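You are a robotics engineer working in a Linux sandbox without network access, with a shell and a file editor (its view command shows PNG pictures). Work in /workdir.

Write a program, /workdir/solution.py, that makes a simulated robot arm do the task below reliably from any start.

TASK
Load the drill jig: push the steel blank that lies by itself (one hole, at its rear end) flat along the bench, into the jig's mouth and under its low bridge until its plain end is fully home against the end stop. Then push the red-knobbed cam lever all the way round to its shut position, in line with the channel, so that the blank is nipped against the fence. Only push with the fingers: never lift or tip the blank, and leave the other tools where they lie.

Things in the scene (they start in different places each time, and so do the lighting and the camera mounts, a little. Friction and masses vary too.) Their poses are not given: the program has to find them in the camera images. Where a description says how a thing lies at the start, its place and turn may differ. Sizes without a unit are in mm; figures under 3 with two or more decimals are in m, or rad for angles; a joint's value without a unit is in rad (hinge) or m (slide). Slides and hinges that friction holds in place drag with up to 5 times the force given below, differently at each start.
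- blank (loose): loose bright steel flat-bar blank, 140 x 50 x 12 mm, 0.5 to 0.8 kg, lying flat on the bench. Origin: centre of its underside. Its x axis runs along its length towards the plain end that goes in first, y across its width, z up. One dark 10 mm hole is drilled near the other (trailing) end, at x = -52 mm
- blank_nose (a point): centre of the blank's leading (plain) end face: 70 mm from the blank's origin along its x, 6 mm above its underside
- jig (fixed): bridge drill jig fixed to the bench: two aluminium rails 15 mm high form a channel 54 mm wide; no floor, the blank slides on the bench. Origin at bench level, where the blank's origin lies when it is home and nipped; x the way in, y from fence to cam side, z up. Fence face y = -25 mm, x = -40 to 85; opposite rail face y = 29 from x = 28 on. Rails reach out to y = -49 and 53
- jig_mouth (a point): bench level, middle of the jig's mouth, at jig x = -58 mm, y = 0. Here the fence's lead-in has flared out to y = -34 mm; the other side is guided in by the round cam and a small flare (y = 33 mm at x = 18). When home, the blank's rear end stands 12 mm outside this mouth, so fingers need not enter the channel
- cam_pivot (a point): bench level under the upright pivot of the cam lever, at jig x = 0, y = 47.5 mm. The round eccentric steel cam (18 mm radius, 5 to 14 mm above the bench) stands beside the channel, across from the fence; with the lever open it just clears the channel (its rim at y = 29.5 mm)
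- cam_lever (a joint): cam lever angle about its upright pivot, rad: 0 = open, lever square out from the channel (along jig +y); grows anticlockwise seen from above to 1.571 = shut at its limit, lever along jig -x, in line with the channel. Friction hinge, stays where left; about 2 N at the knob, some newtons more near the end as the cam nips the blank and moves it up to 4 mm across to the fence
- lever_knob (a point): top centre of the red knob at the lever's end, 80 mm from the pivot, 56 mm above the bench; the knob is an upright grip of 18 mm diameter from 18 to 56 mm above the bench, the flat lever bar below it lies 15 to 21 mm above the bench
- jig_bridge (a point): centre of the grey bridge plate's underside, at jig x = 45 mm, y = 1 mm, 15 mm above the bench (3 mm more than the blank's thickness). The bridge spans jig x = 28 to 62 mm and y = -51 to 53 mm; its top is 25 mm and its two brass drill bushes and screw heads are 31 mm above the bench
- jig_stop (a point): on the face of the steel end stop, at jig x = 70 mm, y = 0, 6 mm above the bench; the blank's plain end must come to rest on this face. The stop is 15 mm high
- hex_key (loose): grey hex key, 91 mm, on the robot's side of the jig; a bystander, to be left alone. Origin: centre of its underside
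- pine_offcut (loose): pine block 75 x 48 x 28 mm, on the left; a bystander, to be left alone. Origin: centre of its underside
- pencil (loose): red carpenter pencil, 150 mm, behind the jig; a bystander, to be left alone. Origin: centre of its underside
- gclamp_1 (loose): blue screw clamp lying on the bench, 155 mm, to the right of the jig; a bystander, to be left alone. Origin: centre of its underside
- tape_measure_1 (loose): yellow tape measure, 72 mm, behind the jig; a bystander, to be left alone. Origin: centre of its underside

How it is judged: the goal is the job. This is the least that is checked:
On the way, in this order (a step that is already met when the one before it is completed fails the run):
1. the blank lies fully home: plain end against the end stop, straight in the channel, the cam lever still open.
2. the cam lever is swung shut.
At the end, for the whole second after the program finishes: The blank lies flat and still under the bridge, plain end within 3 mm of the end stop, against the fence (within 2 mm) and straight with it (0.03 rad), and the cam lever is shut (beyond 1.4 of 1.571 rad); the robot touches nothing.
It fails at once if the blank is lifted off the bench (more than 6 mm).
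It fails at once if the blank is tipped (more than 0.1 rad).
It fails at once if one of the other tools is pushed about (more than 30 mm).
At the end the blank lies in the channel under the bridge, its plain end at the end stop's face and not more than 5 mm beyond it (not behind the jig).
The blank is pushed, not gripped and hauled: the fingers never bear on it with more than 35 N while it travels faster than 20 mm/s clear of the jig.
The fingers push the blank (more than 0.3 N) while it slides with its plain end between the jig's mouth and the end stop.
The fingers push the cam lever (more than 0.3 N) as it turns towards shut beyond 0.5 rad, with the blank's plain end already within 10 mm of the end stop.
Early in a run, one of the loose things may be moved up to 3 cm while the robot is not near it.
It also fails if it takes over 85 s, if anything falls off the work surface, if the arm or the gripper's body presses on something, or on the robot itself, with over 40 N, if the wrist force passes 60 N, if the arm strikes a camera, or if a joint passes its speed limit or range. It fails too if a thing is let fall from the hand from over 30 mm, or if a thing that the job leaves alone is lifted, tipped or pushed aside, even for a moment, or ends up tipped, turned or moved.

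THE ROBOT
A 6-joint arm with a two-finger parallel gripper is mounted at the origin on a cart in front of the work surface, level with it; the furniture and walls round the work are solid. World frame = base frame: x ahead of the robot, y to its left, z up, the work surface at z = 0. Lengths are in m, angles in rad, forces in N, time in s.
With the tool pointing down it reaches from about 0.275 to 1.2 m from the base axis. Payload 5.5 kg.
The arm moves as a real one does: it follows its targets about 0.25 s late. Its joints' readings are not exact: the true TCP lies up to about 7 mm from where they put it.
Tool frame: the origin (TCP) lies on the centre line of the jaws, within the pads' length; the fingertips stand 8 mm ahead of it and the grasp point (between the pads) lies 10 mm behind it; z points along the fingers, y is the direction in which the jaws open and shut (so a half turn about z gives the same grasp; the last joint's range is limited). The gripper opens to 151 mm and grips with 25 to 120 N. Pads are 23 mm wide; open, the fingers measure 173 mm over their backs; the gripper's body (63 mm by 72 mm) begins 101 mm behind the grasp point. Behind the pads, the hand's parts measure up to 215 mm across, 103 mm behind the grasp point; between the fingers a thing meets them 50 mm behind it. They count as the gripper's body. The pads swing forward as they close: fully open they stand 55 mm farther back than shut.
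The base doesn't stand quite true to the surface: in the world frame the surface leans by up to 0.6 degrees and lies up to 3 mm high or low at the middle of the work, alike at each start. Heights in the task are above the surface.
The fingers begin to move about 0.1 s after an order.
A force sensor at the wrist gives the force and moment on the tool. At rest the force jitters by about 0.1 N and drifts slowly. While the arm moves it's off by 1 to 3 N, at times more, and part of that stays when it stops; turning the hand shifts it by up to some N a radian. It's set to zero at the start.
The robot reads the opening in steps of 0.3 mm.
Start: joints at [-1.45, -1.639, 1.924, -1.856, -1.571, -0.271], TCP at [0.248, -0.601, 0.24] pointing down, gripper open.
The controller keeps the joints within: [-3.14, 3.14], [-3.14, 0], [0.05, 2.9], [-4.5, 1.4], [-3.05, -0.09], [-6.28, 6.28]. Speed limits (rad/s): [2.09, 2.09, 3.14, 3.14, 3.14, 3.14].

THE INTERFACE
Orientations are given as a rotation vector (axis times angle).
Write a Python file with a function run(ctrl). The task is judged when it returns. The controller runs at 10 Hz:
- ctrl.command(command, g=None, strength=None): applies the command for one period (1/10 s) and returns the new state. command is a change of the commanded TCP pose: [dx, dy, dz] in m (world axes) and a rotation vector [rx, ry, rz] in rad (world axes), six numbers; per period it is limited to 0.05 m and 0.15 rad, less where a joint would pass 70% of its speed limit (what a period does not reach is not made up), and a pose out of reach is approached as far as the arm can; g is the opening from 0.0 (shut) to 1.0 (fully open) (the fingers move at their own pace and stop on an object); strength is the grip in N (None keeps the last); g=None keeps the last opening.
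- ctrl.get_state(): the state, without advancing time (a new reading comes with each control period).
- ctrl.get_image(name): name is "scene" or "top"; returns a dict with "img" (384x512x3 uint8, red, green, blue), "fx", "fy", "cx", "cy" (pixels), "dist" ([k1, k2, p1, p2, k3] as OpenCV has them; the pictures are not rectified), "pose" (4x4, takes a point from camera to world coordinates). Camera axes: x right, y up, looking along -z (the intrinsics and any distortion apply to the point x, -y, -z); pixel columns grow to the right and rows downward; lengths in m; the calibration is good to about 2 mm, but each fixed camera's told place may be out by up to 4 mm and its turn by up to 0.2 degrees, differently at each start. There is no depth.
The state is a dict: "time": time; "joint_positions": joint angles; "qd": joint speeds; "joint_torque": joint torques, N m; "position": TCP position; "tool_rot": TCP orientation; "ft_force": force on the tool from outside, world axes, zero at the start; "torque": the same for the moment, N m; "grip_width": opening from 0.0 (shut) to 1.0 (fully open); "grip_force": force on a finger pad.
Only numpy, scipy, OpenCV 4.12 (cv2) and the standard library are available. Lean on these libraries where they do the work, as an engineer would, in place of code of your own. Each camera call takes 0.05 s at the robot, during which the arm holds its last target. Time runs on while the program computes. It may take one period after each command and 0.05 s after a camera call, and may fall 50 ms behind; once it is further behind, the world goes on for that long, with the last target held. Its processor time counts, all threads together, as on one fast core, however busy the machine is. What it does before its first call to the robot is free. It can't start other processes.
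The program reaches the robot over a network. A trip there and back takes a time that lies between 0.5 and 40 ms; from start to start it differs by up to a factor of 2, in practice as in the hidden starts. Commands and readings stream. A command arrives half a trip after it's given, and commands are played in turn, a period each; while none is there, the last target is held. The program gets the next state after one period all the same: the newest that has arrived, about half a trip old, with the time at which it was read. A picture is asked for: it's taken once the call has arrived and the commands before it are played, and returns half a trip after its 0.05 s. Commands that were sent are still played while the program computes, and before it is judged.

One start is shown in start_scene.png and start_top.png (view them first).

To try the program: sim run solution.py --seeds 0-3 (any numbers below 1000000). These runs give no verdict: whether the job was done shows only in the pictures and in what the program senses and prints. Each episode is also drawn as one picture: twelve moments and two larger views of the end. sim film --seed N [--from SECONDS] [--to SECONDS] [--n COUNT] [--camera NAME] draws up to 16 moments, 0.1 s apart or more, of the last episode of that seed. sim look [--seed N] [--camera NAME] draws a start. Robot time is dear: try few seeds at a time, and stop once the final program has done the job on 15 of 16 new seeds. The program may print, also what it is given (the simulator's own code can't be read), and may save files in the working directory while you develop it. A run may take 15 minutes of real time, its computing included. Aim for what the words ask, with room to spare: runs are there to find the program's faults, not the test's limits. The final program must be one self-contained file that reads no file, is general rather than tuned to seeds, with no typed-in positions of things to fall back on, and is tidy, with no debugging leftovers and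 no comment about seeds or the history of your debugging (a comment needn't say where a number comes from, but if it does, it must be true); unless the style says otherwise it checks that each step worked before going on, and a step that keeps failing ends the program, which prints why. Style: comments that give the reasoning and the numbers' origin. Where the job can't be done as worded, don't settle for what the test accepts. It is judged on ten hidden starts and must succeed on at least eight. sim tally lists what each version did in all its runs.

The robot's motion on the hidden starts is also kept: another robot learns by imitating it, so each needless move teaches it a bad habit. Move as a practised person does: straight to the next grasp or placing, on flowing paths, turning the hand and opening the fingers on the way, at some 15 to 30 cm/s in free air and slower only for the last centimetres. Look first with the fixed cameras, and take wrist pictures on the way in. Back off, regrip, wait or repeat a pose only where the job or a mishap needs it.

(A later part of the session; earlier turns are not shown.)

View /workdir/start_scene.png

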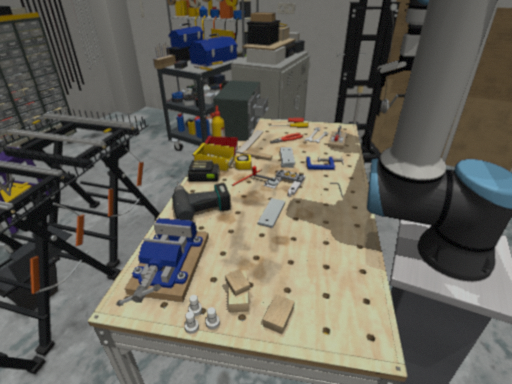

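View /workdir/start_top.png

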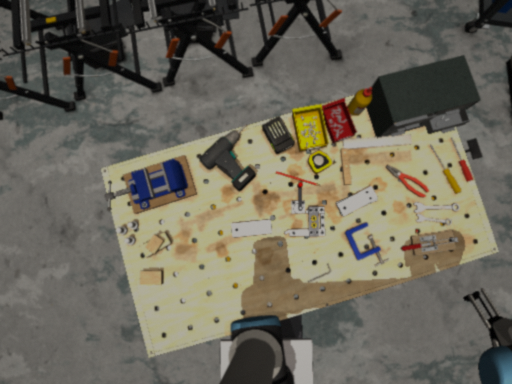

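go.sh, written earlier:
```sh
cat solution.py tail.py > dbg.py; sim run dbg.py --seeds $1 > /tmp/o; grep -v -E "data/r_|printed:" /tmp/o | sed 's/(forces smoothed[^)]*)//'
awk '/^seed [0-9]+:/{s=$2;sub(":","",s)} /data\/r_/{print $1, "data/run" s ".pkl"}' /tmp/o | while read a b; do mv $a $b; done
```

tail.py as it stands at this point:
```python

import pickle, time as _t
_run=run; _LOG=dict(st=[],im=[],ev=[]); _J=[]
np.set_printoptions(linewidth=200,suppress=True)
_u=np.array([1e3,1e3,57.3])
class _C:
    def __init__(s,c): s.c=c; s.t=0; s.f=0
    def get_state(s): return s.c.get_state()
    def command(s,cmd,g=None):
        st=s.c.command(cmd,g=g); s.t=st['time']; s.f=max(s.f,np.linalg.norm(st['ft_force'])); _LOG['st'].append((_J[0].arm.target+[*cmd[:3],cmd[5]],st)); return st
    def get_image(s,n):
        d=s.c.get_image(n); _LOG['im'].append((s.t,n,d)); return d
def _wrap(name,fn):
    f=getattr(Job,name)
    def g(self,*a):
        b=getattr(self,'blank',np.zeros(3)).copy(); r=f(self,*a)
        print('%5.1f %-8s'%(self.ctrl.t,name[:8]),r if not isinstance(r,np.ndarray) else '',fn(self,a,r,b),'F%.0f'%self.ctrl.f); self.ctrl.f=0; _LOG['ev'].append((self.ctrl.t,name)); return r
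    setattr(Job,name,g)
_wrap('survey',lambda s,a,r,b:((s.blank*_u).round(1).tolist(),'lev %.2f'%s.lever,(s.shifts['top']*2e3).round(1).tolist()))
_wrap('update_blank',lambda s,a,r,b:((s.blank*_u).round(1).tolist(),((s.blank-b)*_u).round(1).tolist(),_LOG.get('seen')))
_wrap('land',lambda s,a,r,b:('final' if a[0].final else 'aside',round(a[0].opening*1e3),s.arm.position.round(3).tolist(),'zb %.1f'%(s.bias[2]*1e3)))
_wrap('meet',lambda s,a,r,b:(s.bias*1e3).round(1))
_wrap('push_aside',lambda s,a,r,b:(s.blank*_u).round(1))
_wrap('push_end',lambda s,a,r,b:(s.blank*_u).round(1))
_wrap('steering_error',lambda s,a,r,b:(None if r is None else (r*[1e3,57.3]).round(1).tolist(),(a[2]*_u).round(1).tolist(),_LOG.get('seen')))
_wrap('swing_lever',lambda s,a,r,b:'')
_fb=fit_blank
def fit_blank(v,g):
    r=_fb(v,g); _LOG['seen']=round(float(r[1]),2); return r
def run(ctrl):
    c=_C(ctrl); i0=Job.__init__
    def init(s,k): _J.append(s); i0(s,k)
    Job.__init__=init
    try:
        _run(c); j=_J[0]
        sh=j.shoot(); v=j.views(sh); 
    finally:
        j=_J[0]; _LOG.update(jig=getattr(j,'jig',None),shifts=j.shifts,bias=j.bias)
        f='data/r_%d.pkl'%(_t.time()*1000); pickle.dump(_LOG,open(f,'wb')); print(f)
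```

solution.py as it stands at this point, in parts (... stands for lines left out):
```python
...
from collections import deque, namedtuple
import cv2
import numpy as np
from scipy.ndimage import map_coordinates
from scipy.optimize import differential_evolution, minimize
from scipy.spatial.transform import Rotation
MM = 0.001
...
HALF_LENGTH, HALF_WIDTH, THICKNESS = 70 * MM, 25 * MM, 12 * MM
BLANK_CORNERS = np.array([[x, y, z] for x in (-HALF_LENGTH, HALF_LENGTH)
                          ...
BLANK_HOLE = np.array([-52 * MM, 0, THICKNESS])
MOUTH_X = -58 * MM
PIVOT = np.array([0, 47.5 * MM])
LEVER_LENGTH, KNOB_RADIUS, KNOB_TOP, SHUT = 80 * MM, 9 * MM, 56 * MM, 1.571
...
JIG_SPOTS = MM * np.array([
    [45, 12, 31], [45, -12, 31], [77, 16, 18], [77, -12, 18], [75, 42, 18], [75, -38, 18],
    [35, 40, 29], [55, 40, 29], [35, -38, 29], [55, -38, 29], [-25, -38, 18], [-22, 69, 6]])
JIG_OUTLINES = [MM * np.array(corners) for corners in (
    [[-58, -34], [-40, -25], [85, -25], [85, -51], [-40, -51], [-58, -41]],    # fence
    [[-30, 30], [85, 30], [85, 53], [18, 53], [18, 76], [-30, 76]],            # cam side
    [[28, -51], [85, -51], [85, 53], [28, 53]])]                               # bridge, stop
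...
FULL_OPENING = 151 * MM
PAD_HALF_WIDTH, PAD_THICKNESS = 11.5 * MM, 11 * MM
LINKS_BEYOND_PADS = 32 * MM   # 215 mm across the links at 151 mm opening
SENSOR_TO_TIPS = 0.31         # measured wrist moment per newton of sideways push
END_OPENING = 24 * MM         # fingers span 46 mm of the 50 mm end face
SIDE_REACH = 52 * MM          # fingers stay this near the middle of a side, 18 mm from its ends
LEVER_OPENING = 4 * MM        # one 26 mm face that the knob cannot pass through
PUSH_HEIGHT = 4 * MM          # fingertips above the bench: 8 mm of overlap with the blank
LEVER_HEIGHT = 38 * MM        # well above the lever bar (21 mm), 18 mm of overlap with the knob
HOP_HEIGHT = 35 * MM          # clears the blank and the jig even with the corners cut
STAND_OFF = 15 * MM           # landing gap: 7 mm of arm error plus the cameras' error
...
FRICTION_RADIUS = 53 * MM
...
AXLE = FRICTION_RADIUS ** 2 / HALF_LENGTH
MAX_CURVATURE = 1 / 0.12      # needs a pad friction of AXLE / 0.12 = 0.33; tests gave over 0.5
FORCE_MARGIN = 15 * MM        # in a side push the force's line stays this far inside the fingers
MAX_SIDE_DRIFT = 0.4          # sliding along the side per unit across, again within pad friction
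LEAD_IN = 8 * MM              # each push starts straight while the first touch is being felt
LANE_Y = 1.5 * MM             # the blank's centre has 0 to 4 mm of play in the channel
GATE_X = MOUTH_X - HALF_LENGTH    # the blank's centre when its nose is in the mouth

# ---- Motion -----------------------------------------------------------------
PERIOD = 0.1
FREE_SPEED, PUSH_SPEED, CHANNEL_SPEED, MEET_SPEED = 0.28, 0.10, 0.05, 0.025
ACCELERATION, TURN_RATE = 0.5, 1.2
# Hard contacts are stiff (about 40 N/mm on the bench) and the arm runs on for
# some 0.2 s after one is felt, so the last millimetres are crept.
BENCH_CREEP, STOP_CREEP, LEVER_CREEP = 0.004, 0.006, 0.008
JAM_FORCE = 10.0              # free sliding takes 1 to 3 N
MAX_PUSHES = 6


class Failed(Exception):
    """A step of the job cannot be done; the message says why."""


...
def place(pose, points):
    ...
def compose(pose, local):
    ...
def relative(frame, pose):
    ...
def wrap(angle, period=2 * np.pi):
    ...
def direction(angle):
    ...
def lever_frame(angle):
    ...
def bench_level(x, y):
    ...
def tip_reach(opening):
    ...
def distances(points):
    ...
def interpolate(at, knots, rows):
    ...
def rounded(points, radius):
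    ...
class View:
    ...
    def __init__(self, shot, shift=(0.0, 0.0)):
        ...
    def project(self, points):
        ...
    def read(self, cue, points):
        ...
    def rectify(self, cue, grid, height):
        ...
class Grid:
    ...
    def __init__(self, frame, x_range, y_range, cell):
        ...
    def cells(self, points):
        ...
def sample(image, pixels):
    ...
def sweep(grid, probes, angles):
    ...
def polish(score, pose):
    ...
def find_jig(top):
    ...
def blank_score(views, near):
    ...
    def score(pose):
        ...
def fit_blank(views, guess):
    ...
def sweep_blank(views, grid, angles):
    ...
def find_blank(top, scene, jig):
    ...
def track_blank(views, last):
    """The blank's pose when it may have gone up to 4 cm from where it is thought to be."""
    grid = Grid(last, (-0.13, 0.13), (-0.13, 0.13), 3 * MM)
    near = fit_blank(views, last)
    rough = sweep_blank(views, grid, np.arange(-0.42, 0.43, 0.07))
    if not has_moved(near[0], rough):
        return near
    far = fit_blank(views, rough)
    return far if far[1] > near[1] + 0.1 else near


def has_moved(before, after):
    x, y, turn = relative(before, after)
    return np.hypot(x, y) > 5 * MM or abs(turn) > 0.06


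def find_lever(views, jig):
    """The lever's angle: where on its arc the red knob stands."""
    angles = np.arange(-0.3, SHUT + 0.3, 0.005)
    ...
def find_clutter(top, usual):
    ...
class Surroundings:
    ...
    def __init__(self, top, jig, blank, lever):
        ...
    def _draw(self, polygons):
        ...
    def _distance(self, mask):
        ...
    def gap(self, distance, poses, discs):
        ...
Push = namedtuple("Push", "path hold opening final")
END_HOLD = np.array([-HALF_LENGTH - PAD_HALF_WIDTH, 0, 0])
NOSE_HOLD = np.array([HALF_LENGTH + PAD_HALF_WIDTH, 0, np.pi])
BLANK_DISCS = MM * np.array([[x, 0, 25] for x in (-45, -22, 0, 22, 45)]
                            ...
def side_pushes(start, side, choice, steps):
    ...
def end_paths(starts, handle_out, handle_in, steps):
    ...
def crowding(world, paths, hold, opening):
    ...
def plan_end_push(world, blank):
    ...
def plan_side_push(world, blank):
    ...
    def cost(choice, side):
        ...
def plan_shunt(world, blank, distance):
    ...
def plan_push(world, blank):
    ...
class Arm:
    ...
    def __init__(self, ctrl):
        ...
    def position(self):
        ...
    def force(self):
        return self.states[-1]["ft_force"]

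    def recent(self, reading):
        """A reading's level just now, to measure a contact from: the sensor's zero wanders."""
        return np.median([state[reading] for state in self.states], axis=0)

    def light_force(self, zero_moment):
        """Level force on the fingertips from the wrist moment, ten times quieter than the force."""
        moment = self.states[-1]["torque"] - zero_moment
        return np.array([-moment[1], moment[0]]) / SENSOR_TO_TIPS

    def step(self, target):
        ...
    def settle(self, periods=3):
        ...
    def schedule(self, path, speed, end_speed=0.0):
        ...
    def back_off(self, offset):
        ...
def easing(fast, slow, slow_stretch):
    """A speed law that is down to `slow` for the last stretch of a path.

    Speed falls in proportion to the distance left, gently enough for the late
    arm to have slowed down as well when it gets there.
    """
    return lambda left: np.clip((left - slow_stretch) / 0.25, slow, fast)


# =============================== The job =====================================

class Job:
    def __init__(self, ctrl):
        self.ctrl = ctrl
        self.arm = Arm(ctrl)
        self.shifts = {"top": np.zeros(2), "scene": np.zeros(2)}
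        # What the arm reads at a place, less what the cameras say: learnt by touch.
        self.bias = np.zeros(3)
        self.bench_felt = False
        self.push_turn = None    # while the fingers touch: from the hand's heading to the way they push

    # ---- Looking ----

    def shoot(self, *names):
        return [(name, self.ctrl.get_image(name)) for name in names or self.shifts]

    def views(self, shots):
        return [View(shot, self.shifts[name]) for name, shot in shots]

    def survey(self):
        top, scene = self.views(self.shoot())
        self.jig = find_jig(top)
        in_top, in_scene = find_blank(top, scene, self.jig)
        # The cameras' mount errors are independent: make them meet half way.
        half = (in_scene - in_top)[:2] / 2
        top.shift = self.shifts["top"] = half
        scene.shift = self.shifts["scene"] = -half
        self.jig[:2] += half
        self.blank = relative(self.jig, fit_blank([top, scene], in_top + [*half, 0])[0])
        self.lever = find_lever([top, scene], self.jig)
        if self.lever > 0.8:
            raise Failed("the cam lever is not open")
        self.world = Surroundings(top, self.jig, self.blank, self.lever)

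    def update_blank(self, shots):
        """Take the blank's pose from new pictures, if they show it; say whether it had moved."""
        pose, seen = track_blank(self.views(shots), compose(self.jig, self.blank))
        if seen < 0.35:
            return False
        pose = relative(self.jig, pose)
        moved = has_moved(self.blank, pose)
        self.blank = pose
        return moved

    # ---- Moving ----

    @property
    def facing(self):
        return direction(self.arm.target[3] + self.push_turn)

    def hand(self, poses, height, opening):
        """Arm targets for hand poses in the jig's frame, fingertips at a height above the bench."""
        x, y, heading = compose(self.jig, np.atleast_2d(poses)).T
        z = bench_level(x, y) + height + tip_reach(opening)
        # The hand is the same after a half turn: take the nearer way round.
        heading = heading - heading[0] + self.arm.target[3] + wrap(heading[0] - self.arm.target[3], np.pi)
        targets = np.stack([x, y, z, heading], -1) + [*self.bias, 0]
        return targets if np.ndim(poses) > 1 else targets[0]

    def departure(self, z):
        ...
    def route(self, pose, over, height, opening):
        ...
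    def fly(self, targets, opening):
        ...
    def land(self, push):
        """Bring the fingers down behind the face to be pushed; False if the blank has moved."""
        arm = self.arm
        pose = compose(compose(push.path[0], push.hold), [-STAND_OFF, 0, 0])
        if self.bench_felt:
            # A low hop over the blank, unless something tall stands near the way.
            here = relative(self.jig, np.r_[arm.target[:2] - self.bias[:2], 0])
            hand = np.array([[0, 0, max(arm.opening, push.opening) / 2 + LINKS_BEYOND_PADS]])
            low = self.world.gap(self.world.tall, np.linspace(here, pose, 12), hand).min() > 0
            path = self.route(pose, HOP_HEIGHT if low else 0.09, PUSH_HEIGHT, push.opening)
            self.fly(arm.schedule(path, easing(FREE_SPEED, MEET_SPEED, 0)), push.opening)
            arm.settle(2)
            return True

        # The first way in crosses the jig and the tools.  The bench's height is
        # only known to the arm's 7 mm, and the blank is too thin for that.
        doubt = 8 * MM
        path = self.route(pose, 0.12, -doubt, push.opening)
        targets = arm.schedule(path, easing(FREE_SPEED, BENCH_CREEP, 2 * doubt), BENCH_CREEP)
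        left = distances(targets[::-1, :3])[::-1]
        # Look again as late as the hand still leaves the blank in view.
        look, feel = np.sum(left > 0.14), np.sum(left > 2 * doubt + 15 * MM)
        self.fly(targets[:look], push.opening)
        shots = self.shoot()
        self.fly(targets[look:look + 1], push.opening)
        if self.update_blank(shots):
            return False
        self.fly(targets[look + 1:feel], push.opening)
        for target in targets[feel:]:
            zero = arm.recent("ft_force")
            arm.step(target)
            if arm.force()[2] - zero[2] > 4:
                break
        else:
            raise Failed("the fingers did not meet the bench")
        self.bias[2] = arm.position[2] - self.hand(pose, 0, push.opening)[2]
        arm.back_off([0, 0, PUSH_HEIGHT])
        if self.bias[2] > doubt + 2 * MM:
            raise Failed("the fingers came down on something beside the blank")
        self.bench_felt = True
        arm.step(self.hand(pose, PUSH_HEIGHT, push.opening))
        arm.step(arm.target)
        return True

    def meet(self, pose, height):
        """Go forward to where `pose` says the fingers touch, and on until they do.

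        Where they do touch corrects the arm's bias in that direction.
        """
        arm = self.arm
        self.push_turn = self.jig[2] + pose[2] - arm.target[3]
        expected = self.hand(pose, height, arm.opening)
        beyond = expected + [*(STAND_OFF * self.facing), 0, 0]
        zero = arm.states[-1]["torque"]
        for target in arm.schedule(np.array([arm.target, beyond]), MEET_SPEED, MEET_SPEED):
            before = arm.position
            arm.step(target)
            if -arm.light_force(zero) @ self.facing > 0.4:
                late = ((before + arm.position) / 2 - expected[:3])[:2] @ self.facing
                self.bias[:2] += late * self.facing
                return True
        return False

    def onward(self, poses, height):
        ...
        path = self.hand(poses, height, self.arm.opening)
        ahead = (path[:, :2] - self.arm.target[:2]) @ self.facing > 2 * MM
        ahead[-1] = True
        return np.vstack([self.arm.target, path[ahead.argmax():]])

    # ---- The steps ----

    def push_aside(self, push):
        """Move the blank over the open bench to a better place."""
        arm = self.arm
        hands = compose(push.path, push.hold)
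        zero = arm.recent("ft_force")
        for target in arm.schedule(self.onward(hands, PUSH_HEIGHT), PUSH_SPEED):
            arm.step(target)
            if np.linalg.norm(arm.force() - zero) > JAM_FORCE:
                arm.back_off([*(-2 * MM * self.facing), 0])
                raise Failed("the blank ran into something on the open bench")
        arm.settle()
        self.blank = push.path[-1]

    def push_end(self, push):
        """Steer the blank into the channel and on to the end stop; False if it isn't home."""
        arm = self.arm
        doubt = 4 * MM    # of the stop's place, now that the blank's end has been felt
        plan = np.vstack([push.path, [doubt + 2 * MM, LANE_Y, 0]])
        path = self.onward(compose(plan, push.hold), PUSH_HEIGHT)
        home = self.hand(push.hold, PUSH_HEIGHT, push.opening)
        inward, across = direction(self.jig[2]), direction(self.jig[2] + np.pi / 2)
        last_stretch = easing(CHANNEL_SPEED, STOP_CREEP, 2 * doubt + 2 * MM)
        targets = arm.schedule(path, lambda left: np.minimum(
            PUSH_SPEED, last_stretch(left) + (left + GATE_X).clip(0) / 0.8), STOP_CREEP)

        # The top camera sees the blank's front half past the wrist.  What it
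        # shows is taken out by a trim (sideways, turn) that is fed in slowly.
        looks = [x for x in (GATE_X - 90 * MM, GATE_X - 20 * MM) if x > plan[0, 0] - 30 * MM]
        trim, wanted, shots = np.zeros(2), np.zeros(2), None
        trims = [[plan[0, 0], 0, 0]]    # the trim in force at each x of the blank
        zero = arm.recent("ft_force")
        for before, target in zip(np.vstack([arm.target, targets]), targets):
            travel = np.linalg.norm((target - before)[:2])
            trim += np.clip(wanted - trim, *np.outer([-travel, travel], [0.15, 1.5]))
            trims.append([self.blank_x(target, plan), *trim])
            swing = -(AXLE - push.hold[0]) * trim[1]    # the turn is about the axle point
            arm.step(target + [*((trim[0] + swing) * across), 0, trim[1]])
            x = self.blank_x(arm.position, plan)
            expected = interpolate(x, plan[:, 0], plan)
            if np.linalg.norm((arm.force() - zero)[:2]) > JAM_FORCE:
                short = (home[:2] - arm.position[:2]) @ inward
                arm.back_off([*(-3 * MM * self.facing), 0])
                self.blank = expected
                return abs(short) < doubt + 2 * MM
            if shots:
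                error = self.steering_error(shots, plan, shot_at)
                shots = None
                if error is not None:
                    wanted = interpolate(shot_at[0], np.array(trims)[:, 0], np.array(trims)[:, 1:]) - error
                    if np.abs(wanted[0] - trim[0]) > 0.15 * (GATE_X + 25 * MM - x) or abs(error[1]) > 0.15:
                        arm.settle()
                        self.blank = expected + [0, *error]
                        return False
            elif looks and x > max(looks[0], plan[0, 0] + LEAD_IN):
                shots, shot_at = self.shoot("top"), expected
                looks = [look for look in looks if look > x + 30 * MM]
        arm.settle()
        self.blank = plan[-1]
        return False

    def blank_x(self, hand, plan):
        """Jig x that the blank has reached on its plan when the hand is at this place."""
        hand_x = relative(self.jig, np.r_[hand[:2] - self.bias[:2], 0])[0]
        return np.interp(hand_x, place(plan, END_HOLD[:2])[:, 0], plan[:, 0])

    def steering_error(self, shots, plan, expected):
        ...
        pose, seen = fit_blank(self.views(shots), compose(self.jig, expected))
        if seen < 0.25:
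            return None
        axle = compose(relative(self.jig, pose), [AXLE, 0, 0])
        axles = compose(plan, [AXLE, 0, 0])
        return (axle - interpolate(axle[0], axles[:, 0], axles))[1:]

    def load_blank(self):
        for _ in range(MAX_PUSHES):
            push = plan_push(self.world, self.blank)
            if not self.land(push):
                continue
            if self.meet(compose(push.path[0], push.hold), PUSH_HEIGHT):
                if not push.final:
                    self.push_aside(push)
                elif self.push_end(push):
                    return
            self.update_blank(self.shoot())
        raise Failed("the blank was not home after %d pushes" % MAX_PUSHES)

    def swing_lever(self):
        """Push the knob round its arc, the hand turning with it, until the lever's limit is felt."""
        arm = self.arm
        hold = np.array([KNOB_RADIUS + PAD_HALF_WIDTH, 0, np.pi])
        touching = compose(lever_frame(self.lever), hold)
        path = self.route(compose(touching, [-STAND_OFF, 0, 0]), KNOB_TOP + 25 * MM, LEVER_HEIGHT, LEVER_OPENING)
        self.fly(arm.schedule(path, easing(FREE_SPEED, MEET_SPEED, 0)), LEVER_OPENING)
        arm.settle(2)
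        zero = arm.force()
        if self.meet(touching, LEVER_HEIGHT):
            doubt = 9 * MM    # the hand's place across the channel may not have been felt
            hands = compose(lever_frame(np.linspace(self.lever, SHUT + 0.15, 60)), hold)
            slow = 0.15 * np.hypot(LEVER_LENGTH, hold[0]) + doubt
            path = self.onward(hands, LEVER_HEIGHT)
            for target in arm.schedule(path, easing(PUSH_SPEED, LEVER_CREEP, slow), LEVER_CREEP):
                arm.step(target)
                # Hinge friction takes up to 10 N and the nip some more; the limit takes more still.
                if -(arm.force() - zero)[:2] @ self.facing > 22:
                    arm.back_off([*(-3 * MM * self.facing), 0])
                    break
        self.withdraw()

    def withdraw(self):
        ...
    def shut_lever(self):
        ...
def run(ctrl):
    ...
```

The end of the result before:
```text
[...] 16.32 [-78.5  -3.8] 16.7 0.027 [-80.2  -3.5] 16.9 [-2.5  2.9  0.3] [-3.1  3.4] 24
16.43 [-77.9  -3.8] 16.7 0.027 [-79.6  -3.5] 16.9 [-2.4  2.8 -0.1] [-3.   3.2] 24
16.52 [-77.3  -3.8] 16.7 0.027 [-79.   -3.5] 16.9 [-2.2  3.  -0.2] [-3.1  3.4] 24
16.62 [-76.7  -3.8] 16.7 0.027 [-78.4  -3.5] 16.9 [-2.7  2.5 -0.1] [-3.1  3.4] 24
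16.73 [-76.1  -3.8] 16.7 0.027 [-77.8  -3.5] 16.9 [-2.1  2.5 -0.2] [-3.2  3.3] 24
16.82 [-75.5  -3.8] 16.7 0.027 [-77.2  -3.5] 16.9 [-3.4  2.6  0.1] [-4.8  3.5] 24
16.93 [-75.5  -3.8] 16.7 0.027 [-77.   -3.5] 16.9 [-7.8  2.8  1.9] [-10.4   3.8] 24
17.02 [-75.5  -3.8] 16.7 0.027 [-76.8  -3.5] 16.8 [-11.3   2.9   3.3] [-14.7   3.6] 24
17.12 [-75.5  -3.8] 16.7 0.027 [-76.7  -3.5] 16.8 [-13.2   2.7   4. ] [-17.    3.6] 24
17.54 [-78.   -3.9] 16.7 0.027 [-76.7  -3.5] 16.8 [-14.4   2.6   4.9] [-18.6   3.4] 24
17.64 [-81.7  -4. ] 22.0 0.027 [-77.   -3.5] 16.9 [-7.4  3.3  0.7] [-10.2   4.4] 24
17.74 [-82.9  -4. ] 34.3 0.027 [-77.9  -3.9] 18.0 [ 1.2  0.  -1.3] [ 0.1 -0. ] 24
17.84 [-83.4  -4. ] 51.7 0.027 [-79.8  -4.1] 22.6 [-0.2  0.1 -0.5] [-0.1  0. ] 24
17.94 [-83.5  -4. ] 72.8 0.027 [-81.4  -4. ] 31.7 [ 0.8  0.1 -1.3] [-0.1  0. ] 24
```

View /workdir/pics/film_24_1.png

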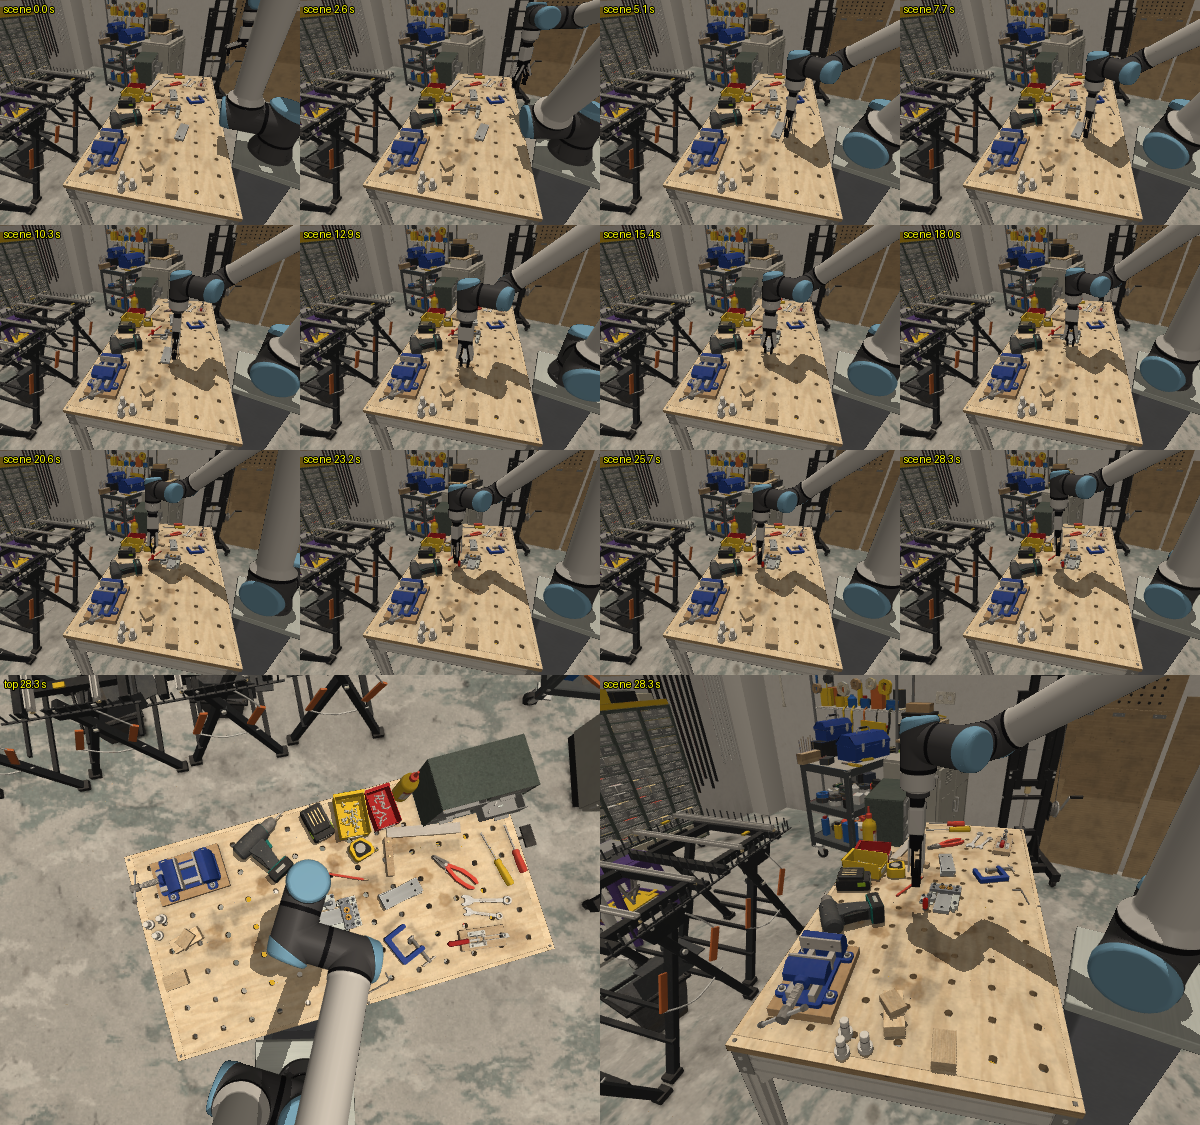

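```bash
cd /workdir; cat > when.py <<'E'
import sys,subprocess,cv2,numpy as np
for s in sys.argv[1:]:
    o=subprocess.run(f'sim film --seed {s} --from 0 --to 4.5 --n 16 --camera scene',shell=True,capture_output=True,text=True).stdout
    a=cv2.imread(o.split()[-1]); h,w=a.shape[0]//4,a.shape[1]//4
    T=[a[i*h:(i+1)*h,j*w:(j+1)*w].astype(int) for i in range(4) for j in range(4)]
    T=[((t[...,2]+t[...,1])/2/(t[...,0]+5)>1.15)[int(h*.5):int(h*.75),int(w*.42):int(w*.65)] for t in T]
    print(s,a.shape,[(round(.3*(i+1),1),int((T[i]!=T[i+1]).sum())) for i in range(15)])
E
python3 when.py 1 2 3
cat > ov.py <<'E'
import pickle,sys,numpy as np,cv2,solution as S
r=[]
for s in sys.argv[1:]:
    L=pickle.load(open(f'data/run{s}.pkl','rb')); j=L['jig']; row=[]
    ts=[t for t,n in L['ev'] if n=='steering_error']
    ims=[m for m in L['im'] if m[1]=='top' and any(0<t-m[0]<.25 for t in ts)][:2]+[m for m in L['im'] if m[1]=='scene'][-1:]
    for t,n,d in ims:
        v=S.View(d,L['shifts'][n]); g=S.Grid(j,(-.3,.1),(-.1,.11),.00065)
        im=v.rectify(d['img'],g,.012)[...,::-1].copy()
        if n=='top':
            st=[x for c,x in L['st'] if x['time']<=t][-1]; R=S.Rotation.from_rotvec(st['tool_rot']).as_matrix()
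            h=S.relative(j,np.r_[st['position'][:2]-L['bias'][:2],np.arctan2(R[1,0],R[0,0])]); h[2]=S.wrap(h[2],np.pi)
            b=S.compose(h,[.0815,0,0]); p,sc=S.fit_blank([v],S.compose(j,b)); p=S.relative(j,p); print(s,t,(p*[1e3,1e3,57.3]).round(1),(S.relative(h,p)*[1e3,1e3,57.3]).round(1),sc)
        else: p=np.zeros(3)
        cv2.polylines(im,[np.rint(g.cells(S.place(p,S.BLANK_CORNERS[[0,2,6,4],:2]))).astype(np.int32)],True,(255,0,0))
        for o in S.JIG_OUTLINES: cv2.polylines(im,[np.rint(g.cells(o)).astype(np.int32)],True,(0,0,255))
        row.append(im[::-1])
    while len(row)<3: row.append(row[0]*0)
    r.append(np.hstack(row))
cv2.imwrite('/tmp/a.png',np.vstack(r))
E
python3 ov.py 1 2
```

View /tmp/a.png

```text
1 (900, 1200, 3) [(0.3, 0), (0.6, 0), (0.9, 0), (1.2, 0), (1.5, 0), (1.8, 0), (2.1, 0), (2.4, 0), (2.7, 0), (3.0, 0), (3.3, 147), (3.6, 2), (3.9, 28), (4.2, 63), (4.5, 84)]
2 (900, 1200, 3) [(0.3, 0), (0.6, 0), (0.9, 0), (1.2, 0), (1.5, 0), (1.8, 113), (2.1, 0), (2.4, 0), (2.7, 0), (3.0, 0), (3.3, 1), (3.6, 9), (3.9, 72), (4.2, 245), (4.5, 295)]
3 (900, 1200, 3) [(0.3, 0), (0.6, 0), (0.9, 0), (1.2, 0), (1.5, 0), (1.8, 0), (2.1, 0), (2.4, 183), (2.7, 0), (3.0, 5), (3.3, 13), (3.6, 11), (3.9, 23), (4.2, 24), (4.5, 12)]
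1 14.0667 [-144.7    3.    -0.2] [84.3  2.8 -0.9] 0.9145613312721252
2 11.175 [-216.1  -25.3   17.8] [76.3  2.8  0.3] 0.7922865152359009
2 12.05 [-144.3   -3.7    4.2] [81.1  2.5 -0.8] 0.6593180894851685
```

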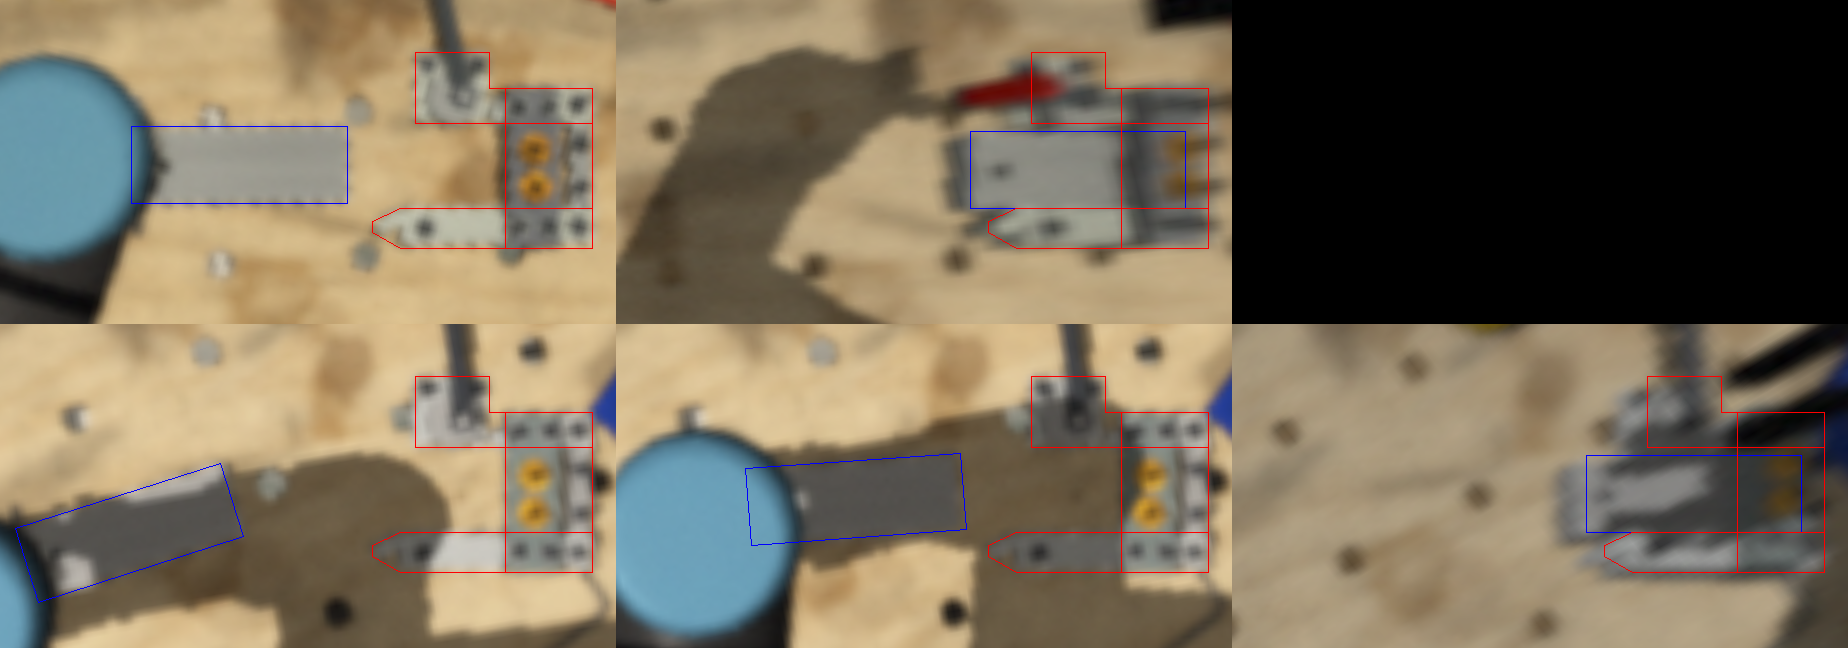

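```bash
cd /workdir; cat > ed.py <<'E'
s=open('solution.py').read()
def rep(a,b):
    global s
    assert s.count(a)==1,(s.count(a),a); s=s.replace(a,b)
def between(a,b,new):
    global s
    i=s.index(a); j=s.index(b,i); s=s[:i]+new+s[j:]
def save(): open('solution.py','w').write(s)
E
python3 - <<'E'
from ed import *
rep("0.28, 0.10, 0.05, 0.025","0.28, 0.11, 0.06, 0.03")
rep("0.5, 1.2","0.5, 1.4")
between("# Hard contacts are stiff","MAX_PUSHES",'''# Hard contacts are stiff (measured: 40 N/mm downwards, 12 N/mm sideways) and the
# arm runs on for up to 0.2 s after one is made, so the last millimetres are crept.
BENCH_CREEP, STOP_CREEP = 0.004, 0.009
JAM_FORCE = 8.0               # sliding the blank takes 1 to 3 N
''')
rep('''def has_moved(before, after):
    x, y, turn = relative(before, after)
    return np.hypot(x, y) > 5 * MM or abs(turn) > 0.06''','''def separation(before, after):
    """How far apart two poses of the blank are, a turn counting as the way its ends go."""
    x, y, turn = relative(before, after)
    return max(np.hypot(x, y), HALF_LENGTH * abs(turn))''')
rep("    if not has_moved(near[0], rough):","    if separation(near[0], rough) < 5 * MM:")
between("    def update_blank","    # ---- Moving",'''    def update_blank(self, shots):
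        """Take the blank's pose from new pictures, if they show it; return how far off it was."""
        pose, seen = track_blank(self.views(shots), compose(self.jig, self.blank))
        if seen < 0.5:
            return 0.0
        before, self.blank = self.blank, relative(self.jig, pose)
        return separation(before, self.blank)

''')
rep("        self.bench_felt = False\n","        self.bench_felt = False\n        self.nudged = False      # the blank has been seen to move by itself\n")
rep('''push.opening)
            arm.settle(2)
            return True''','''push.opening)
            return True''')
between("        # Look again as late","        for target in targets[feel:]",'''        # The blank may be moved early on: look again as late as the hand leaves it in view.
        look, feel = np.sum(left > 0.14), np.sum(left > 2 * doubt + 15 * MM)
        self.fly(targets[:look], push.opening)
        shots = None if self.nudged else self.shoot()
        self.fly(targets[look:look + 1], push.opening)
        if shots and self.update_blank(shots) > 3 * MM:
            self.nudged = True
            return False
        self.fly(targets[look + 1:feel], push.opening)
''')
rep('''        arm.step(arm.target)
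        return True
''','''        # One more look while the fingers rise; they hide enough to make it less exact.
        return self.nudged or self.update_blank(self.shoot()) < 7 * MM
''')
rep('''        zero = arm.states[-1]["torque"]
        for target in arm.schedule(np.array([arm.target, beyond]), MEET_SPEED, MEET_SPEED):
            before = arm.position
''','''        self.unloaded = arm.recent("torque")
        for target in arm.schedule(np.array([arm.target, beyond]), MEET_SPEED, MEET_SPEED):
            before, self.unloaded = arm.position, arm.recent("torque")
''')
rep("        self.unloaded = arm.recent(\"torque\")\n        for","        for")
rep("if -arm.light_force(zero) @ self.facing > 0.4:","if self.resistance() > 0.5:")
rep("        self.push_turn = None    # while","        self.unloaded = None     # the wrist moment just before the fingers touched\n        self.push_turn = None    # while")
rep('''    def hand(self, poses,''','''    def resistance(self):
        """Force against the fingers' pushing face."""
        return -self.arm.tip_force(self.unloaded) @ self.facing

    def hand(self, poses,''')
rep("def light_force","def tip_force")
between("    def push_aside","    def blank_x",'''    def push_aside(self, push):
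        """Move the blank over the open bench to a better place."""
        arm = self.arm
        for target in arm.schedule(self.onward(compose(push.path, push.hold), PUSH_HEIGHT), PUSH_SPEED):
            arm.step(target)
            if self.resistance() > JAM_FORCE:
                arm.back_off([*(-3 * MM * self.facing), 0])
                raise Failed("the blank ran into something on the open bench")
        arm.settle()
        self.blank = push.path[-1]

    def push_home(self, push):
        """Steer the blank into the channel and on to the end stop; False if it isn't home."""
        arm = self.arm
        doubt = 6 * MM    # of the stop's place, now that the blank's end has been felt
        plan = np.vstack([push.path, [2 * doubt, LANE_Y, 0]])
        path = self.onward(compose(plan, push.hold), PUSH_HEIGHT)
        inside = easing(CHANNEL_SPEED, STOP_CREEP, 3 * doubt)
        targets = arm.schedule(path, lambda left: np.minimum(
            PUSH_SPEED, inside(left) + (left + GATE_X - 2 * doubt).clip(0)), STOP_CREEP)

        # The top camera sees the blank's front half past the wrist.  Its error is
        # taken out by a trim (sideways, turn), fed in slowly enough for both
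        # fingers to keep bearing on it.
        trim_rate = np.array([0.15, 1.5])    # per metre pushed
        across = direction(self.jig[2] + np.pi / 2)
        looks = [max(plan[0, 0] + LEAD_IN, x) for x in (GATE_X - 100 * MM, GATE_X - 25 * MM)]
        trim, wanted, shots = np.zeros(2), np.zeros(2), None
        trims = [np.r_[plan[0, 0], trim]]    # the trim in force at each x of the blank
        for before, target in zip(np.vstack([arm.target, targets]), targets):
            most = trim_rate * np.linalg.norm((target - before)[:2])
            trim += np.clip(wanted - trim, -most, most)
            trims.append(np.r_[self.planned_blank(target, plan)[0], trim])
            swing = (push.hold[0] - AXLE) * trim[1]    # the turn is about the axle point
            arm.step(target + [*((trim[0] + swing) * across), 0, trim[1]])
            self.blank = self.planned_blank(arm.position, plan)
            x = self.blank[0]

            if self.resistance() > JAM_FORCE:
                arm.back_off([*(-3 * MM * self.facing), 0])
                return x > -10 * MM    # nothing but the stop can bar the last 40 mm
            if x > GATE_X + 60 * MM:
                # Between fence and cam the jig does the steering: give way to it.
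                drag = arm.tip_force(self.unloaded) @ across
                wanted[0] = trim[0] + (np.sign(drag) * MM if abs(drag) > 1.0 else 0)
            elif shots:
                error, shots = self.steering_error(shots, plan), None
                if error is None:
                    continue
                wanted = interpolate(x, np.array(trims)[:, 0], np.array(trims)[:, 1:]) - error
                # The nose must be in the lane, give or take its play, by the cam plate.
                if abs(wanted[0] - trim[0]) > 3 * MM + trim_rate[0] * (GATE_X + 15 * MM - x) or abs(error[1]) > 0.15:
                    arm.settle()
                    self.blank = self.planned_blank(arm.position, plan) + [0, *error]
                    return False
            elif looks and looks[0] < x < GATE_X + 10 * MM:
                shots = self.shoot("top")
                looks = [look for look in looks if look > x + 30 * MM]
        return False

''')
between("    def blank_x","    def load_blank",'''    def planned_blank(self, hand, plan):
        """The pose that the blank has reached on its plan when the hand is at this place."""
        hand_x = relative(self.jig, np.r_[hand[:2] - self.bias[:2], 0])[0]
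        return interpolate(hand_x, compose(plan, END_HOLD)[:, 0], plan)

    def steering_error(self, shots, plan):
        """The blank's error from its plan (sideways at the axle, turn); None if it isn't seen."""
        # The picture was taken about a period ago.
        then = self.planned_blank(self.arm.states[-2]["position"], plan)
        pose, seen = fit_blank(self.views(shots), compose(self.jig, then))
        if seen < 0.3:
            return None
        axle = compose(relative(self.jig, pose), [AXLE, 0, 0])
        axles = compose(plan, [AXLE, 0, 0])
        _, sideways, turn = axle - interpolate(axle[0], axles[:, 0], axles)
        noise = 0.015    # of a heading read from half the blank; the channel takes that much anyway
        return np.array([sideways, turn - np.clip(turn, -noise, noise)])

''')
rep("self.push_end(push)","self.push_home(push)")
rep('''            self.update_blank(self.shoot())
        raise''','''            if self.blank[0] < GATE_X + 45 * MM:    # farther in, the jig hides its outline
                self.update_blank(self.shoot())
        raise''')
between("        self.fly(arm.schedule(path, easing(FREE_SPEED, MEET_SPEED, 0)), LEVER_OPENING)","        self.withdraw()\n",'''        self.fly(arm.schedule(path, FREE_SPEED), LEVER_OPENING)
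        if self.meet(touching, LEVER_HEIGHT):
            doubt = 7 * MM    # the hand's place across the channel may not have been felt
            spare = 0.15      # rad of path beyond the limit, so that it is surely reached
            path = self.onward(compose(lever_frame(np.linspace(self.lever, SHUT + spare, 60)), hold), LEVER_HEIGHT)
            slow_stretch = spare * np.hypot(LEVER_LENGTH, hold[0]) + doubt
            loads = deque([self.resistance()], maxlen=6)
            for target in arm.schedule(path, easing(PUSH_SPEED, STOP_CREEP, slow_stretch), STOP_CREEP):
                arm.step(target)
                # Hinge friction (up to 10 N) and the nip are steady loads; the limit is a sudden one.
                loads.append(self.resistance())
                if loads[-1] > min(max(np.median(loads) + JAM_FORCE, 14), 30):
                    arm.back_off([*(-3 * MM * self.facing), 0])
                    break
''')
save()
E
sed -i "s/_wrap('push_end'/_wrap('push_home'/; s/(a\[2\]\*_u)/(s.blank*_u)/" tail.py
sed -i "s/^_wrap('swing_lever'.*/_wd=Job.withdraw\ndef _w(s):\n    k=relative(s.jig,np.r_[s.arm.position[:2]-s.bias[:2],0]); print('      stop at',(k[:2]*1e3).round(1)); _wd(s)\nJob.withdraw=_w\n&/" tail.py
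bash go.sh 2-5
```

```text
seed 2: ran (22.95 s, 0.24 s of it while the program computed)
  peaks : {'wrist_N': 30.54, 'joint_speed': 0.37}
      0.0 survey   None ([-377.6, -26.7, -16.6], 'lev 0.11', [-6.1, 8.4]) F0
      4.1 update_b 0.017762867102925062 ([-390.4, -14.4, -17.2], [-12.8, 12.3, -0.6], 1.38) F3
      4.1 land     False ('final', 24, [0.527, 0.229, 0.139], 'zb 0.0') F0
      7.4 land     True ('final', 24, [0.562, 0.299, 0.015], 'zb 3.1') F21
      8.3 meet     True [-0.3 -0.5  3.1] F2
     10.5 steering  ([3.3, -0.5], [-204.8, -25.0, 17.6], 0.82) F4
     11.4 steering  ([-0.7, 1.5], [-137.6, -0.8, 2.9], 0.76) F3
     15.5 push_hom True [4.8 1.5 0. ] F19
     17.7 meet     True [-1.  -7.8  3.1] F9
          stop at [-79.1  70.4]
     21.4 swing_le None  F32
    The blank is home and the lever is shut (seen at 1.58 rad).
seed 3: ran (22.24 s, 0.24 s of it while the program computed)
  peaks : {'wrist_N': 25.54, 'joint_speed': 0.37}
      0.0 survey   None ([-321.5, 28.0, -26.4], 'lev 0.26', [2.5, 3.6]) F0
      4.1 update_b 0.022299020832120004 ([-312.0, 48.2, -27.7], [9.5, 20.2, -1.3], 1.7) F4
      4.1 land     False ('final', 24, [0.487, 0.233, 0.137], 'zb 0.0') F0
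      7.4 land     True ('final', 24, [0.523, 0.278, 0.015], 'zb 2.9') F24
      8.1 meet     True [2.  4.3 2.9] F2
      9.5 steering  ([0.6, 0.0], [-212.5, 1.7, -3.2], 0.95) F3
     10.3 steering  ([0.2, -0.0], [-138.6, -0.2, 2.1], 0.86) F2
     14.3 push_hom True [3.8 1.5 0. ] F21
     16.5 meet     True [3.3 0.1 2.9] F8
          stop at [-81.   65.1]
     20.7 swing_le None  F27
    The blank is home and the lever is shut (seen at 1.59 rad).
seed 4: ran (9.47 s, 0.64 s of it while the program computed)
  peaks : {'wrist_N': 24.15, 'joint_speed': 0.31}
      0.0 survey   None ([-108.1, -91.7, -8.5], 'lev 0.29', [4.2, -4.2]) F0
      3.1 update_b 5.551115123125783e-17 ([-108.1, -91.7, -8.5], [0.0, 0.0, 0.0], 1.8) F2
      6.5 update_b 0.019782422530266044 ([-102.3, -72.8, -8.6], [5.8, 18.9, -0.2], 1.64) F27
      6.5 land     False ('aside', 24, [0.437, -0.024, 0.013], 'zb 2.5') F0
    Stopped: there is no room to push the blank without touching something else.
          stop at [ -12.7 -105.8]
seed 5: ran (27.6 s, 0.35 s of it while the program computed)
  peaks : {'wrist_N': 29.13, 'joint_speed': 0.47}
      0.0 survey   None ([-418.1, 75.8, -24.6], 'lev 0.03', [4.7, -0.8]) F0
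      4.0 update_b 0.00045640441135038403 ([-418.3, 75.6, -25.0], [-0.2, -0.2, -0.4], 1.49) F3
      7.2 update_b 0.0009779797291779178 ([-419.2, 75.1, -24.4], [-0.8, -0.5, 0.5], 0.97) F21
      7.2 land     True ('aside', 82, [0.606, 0.195, 0.004], 'zb 3.2') F0
      8.2 meet     True [ 1.9 -1.1  3.2] F2
      8.9 push_asi None [-428.1   54.3  -16.4] F3
      8.9 update_b 0.0011138416075338513 ([-427.0, 54.3, -15.9], [1.1, 0.0, 0.5], 1.08) F0
     11.1 land     True ('final', 24, [0.58, 0.321, 0.026], 'zb 3.2') F2
     11.8 meet     True [3.6 3.  3.2] F1
     14.2 steering  ([1.0, 0.0], [-203.7, 6.4, -3.7], 0.97) F3
     15.0 steering  ([0.0, 0.0], [-138.1, 1.8, -0.4], 0.61) F3
     19.3 push_hom True [6.7 1.5 0. ] F18
     21.5 meet     True [ 2.9 -4.3  3.2] F10
          stop at [-81.7  63.7]
     26.1 swing_le None  F31
    The blank is home and the lever is shut (seen at 1.58 rad).
seed 2 drawn, picture: /workdir/pics/film_28_2.png
seed 3 drawn, picture: /workdir/pics/film_28_3.png
seed 4 drawn, picture: /workdir/pics/film_28_4.png
seed 5 drawn, picture: /workdir/pics/film_28_5.png
4 run
```

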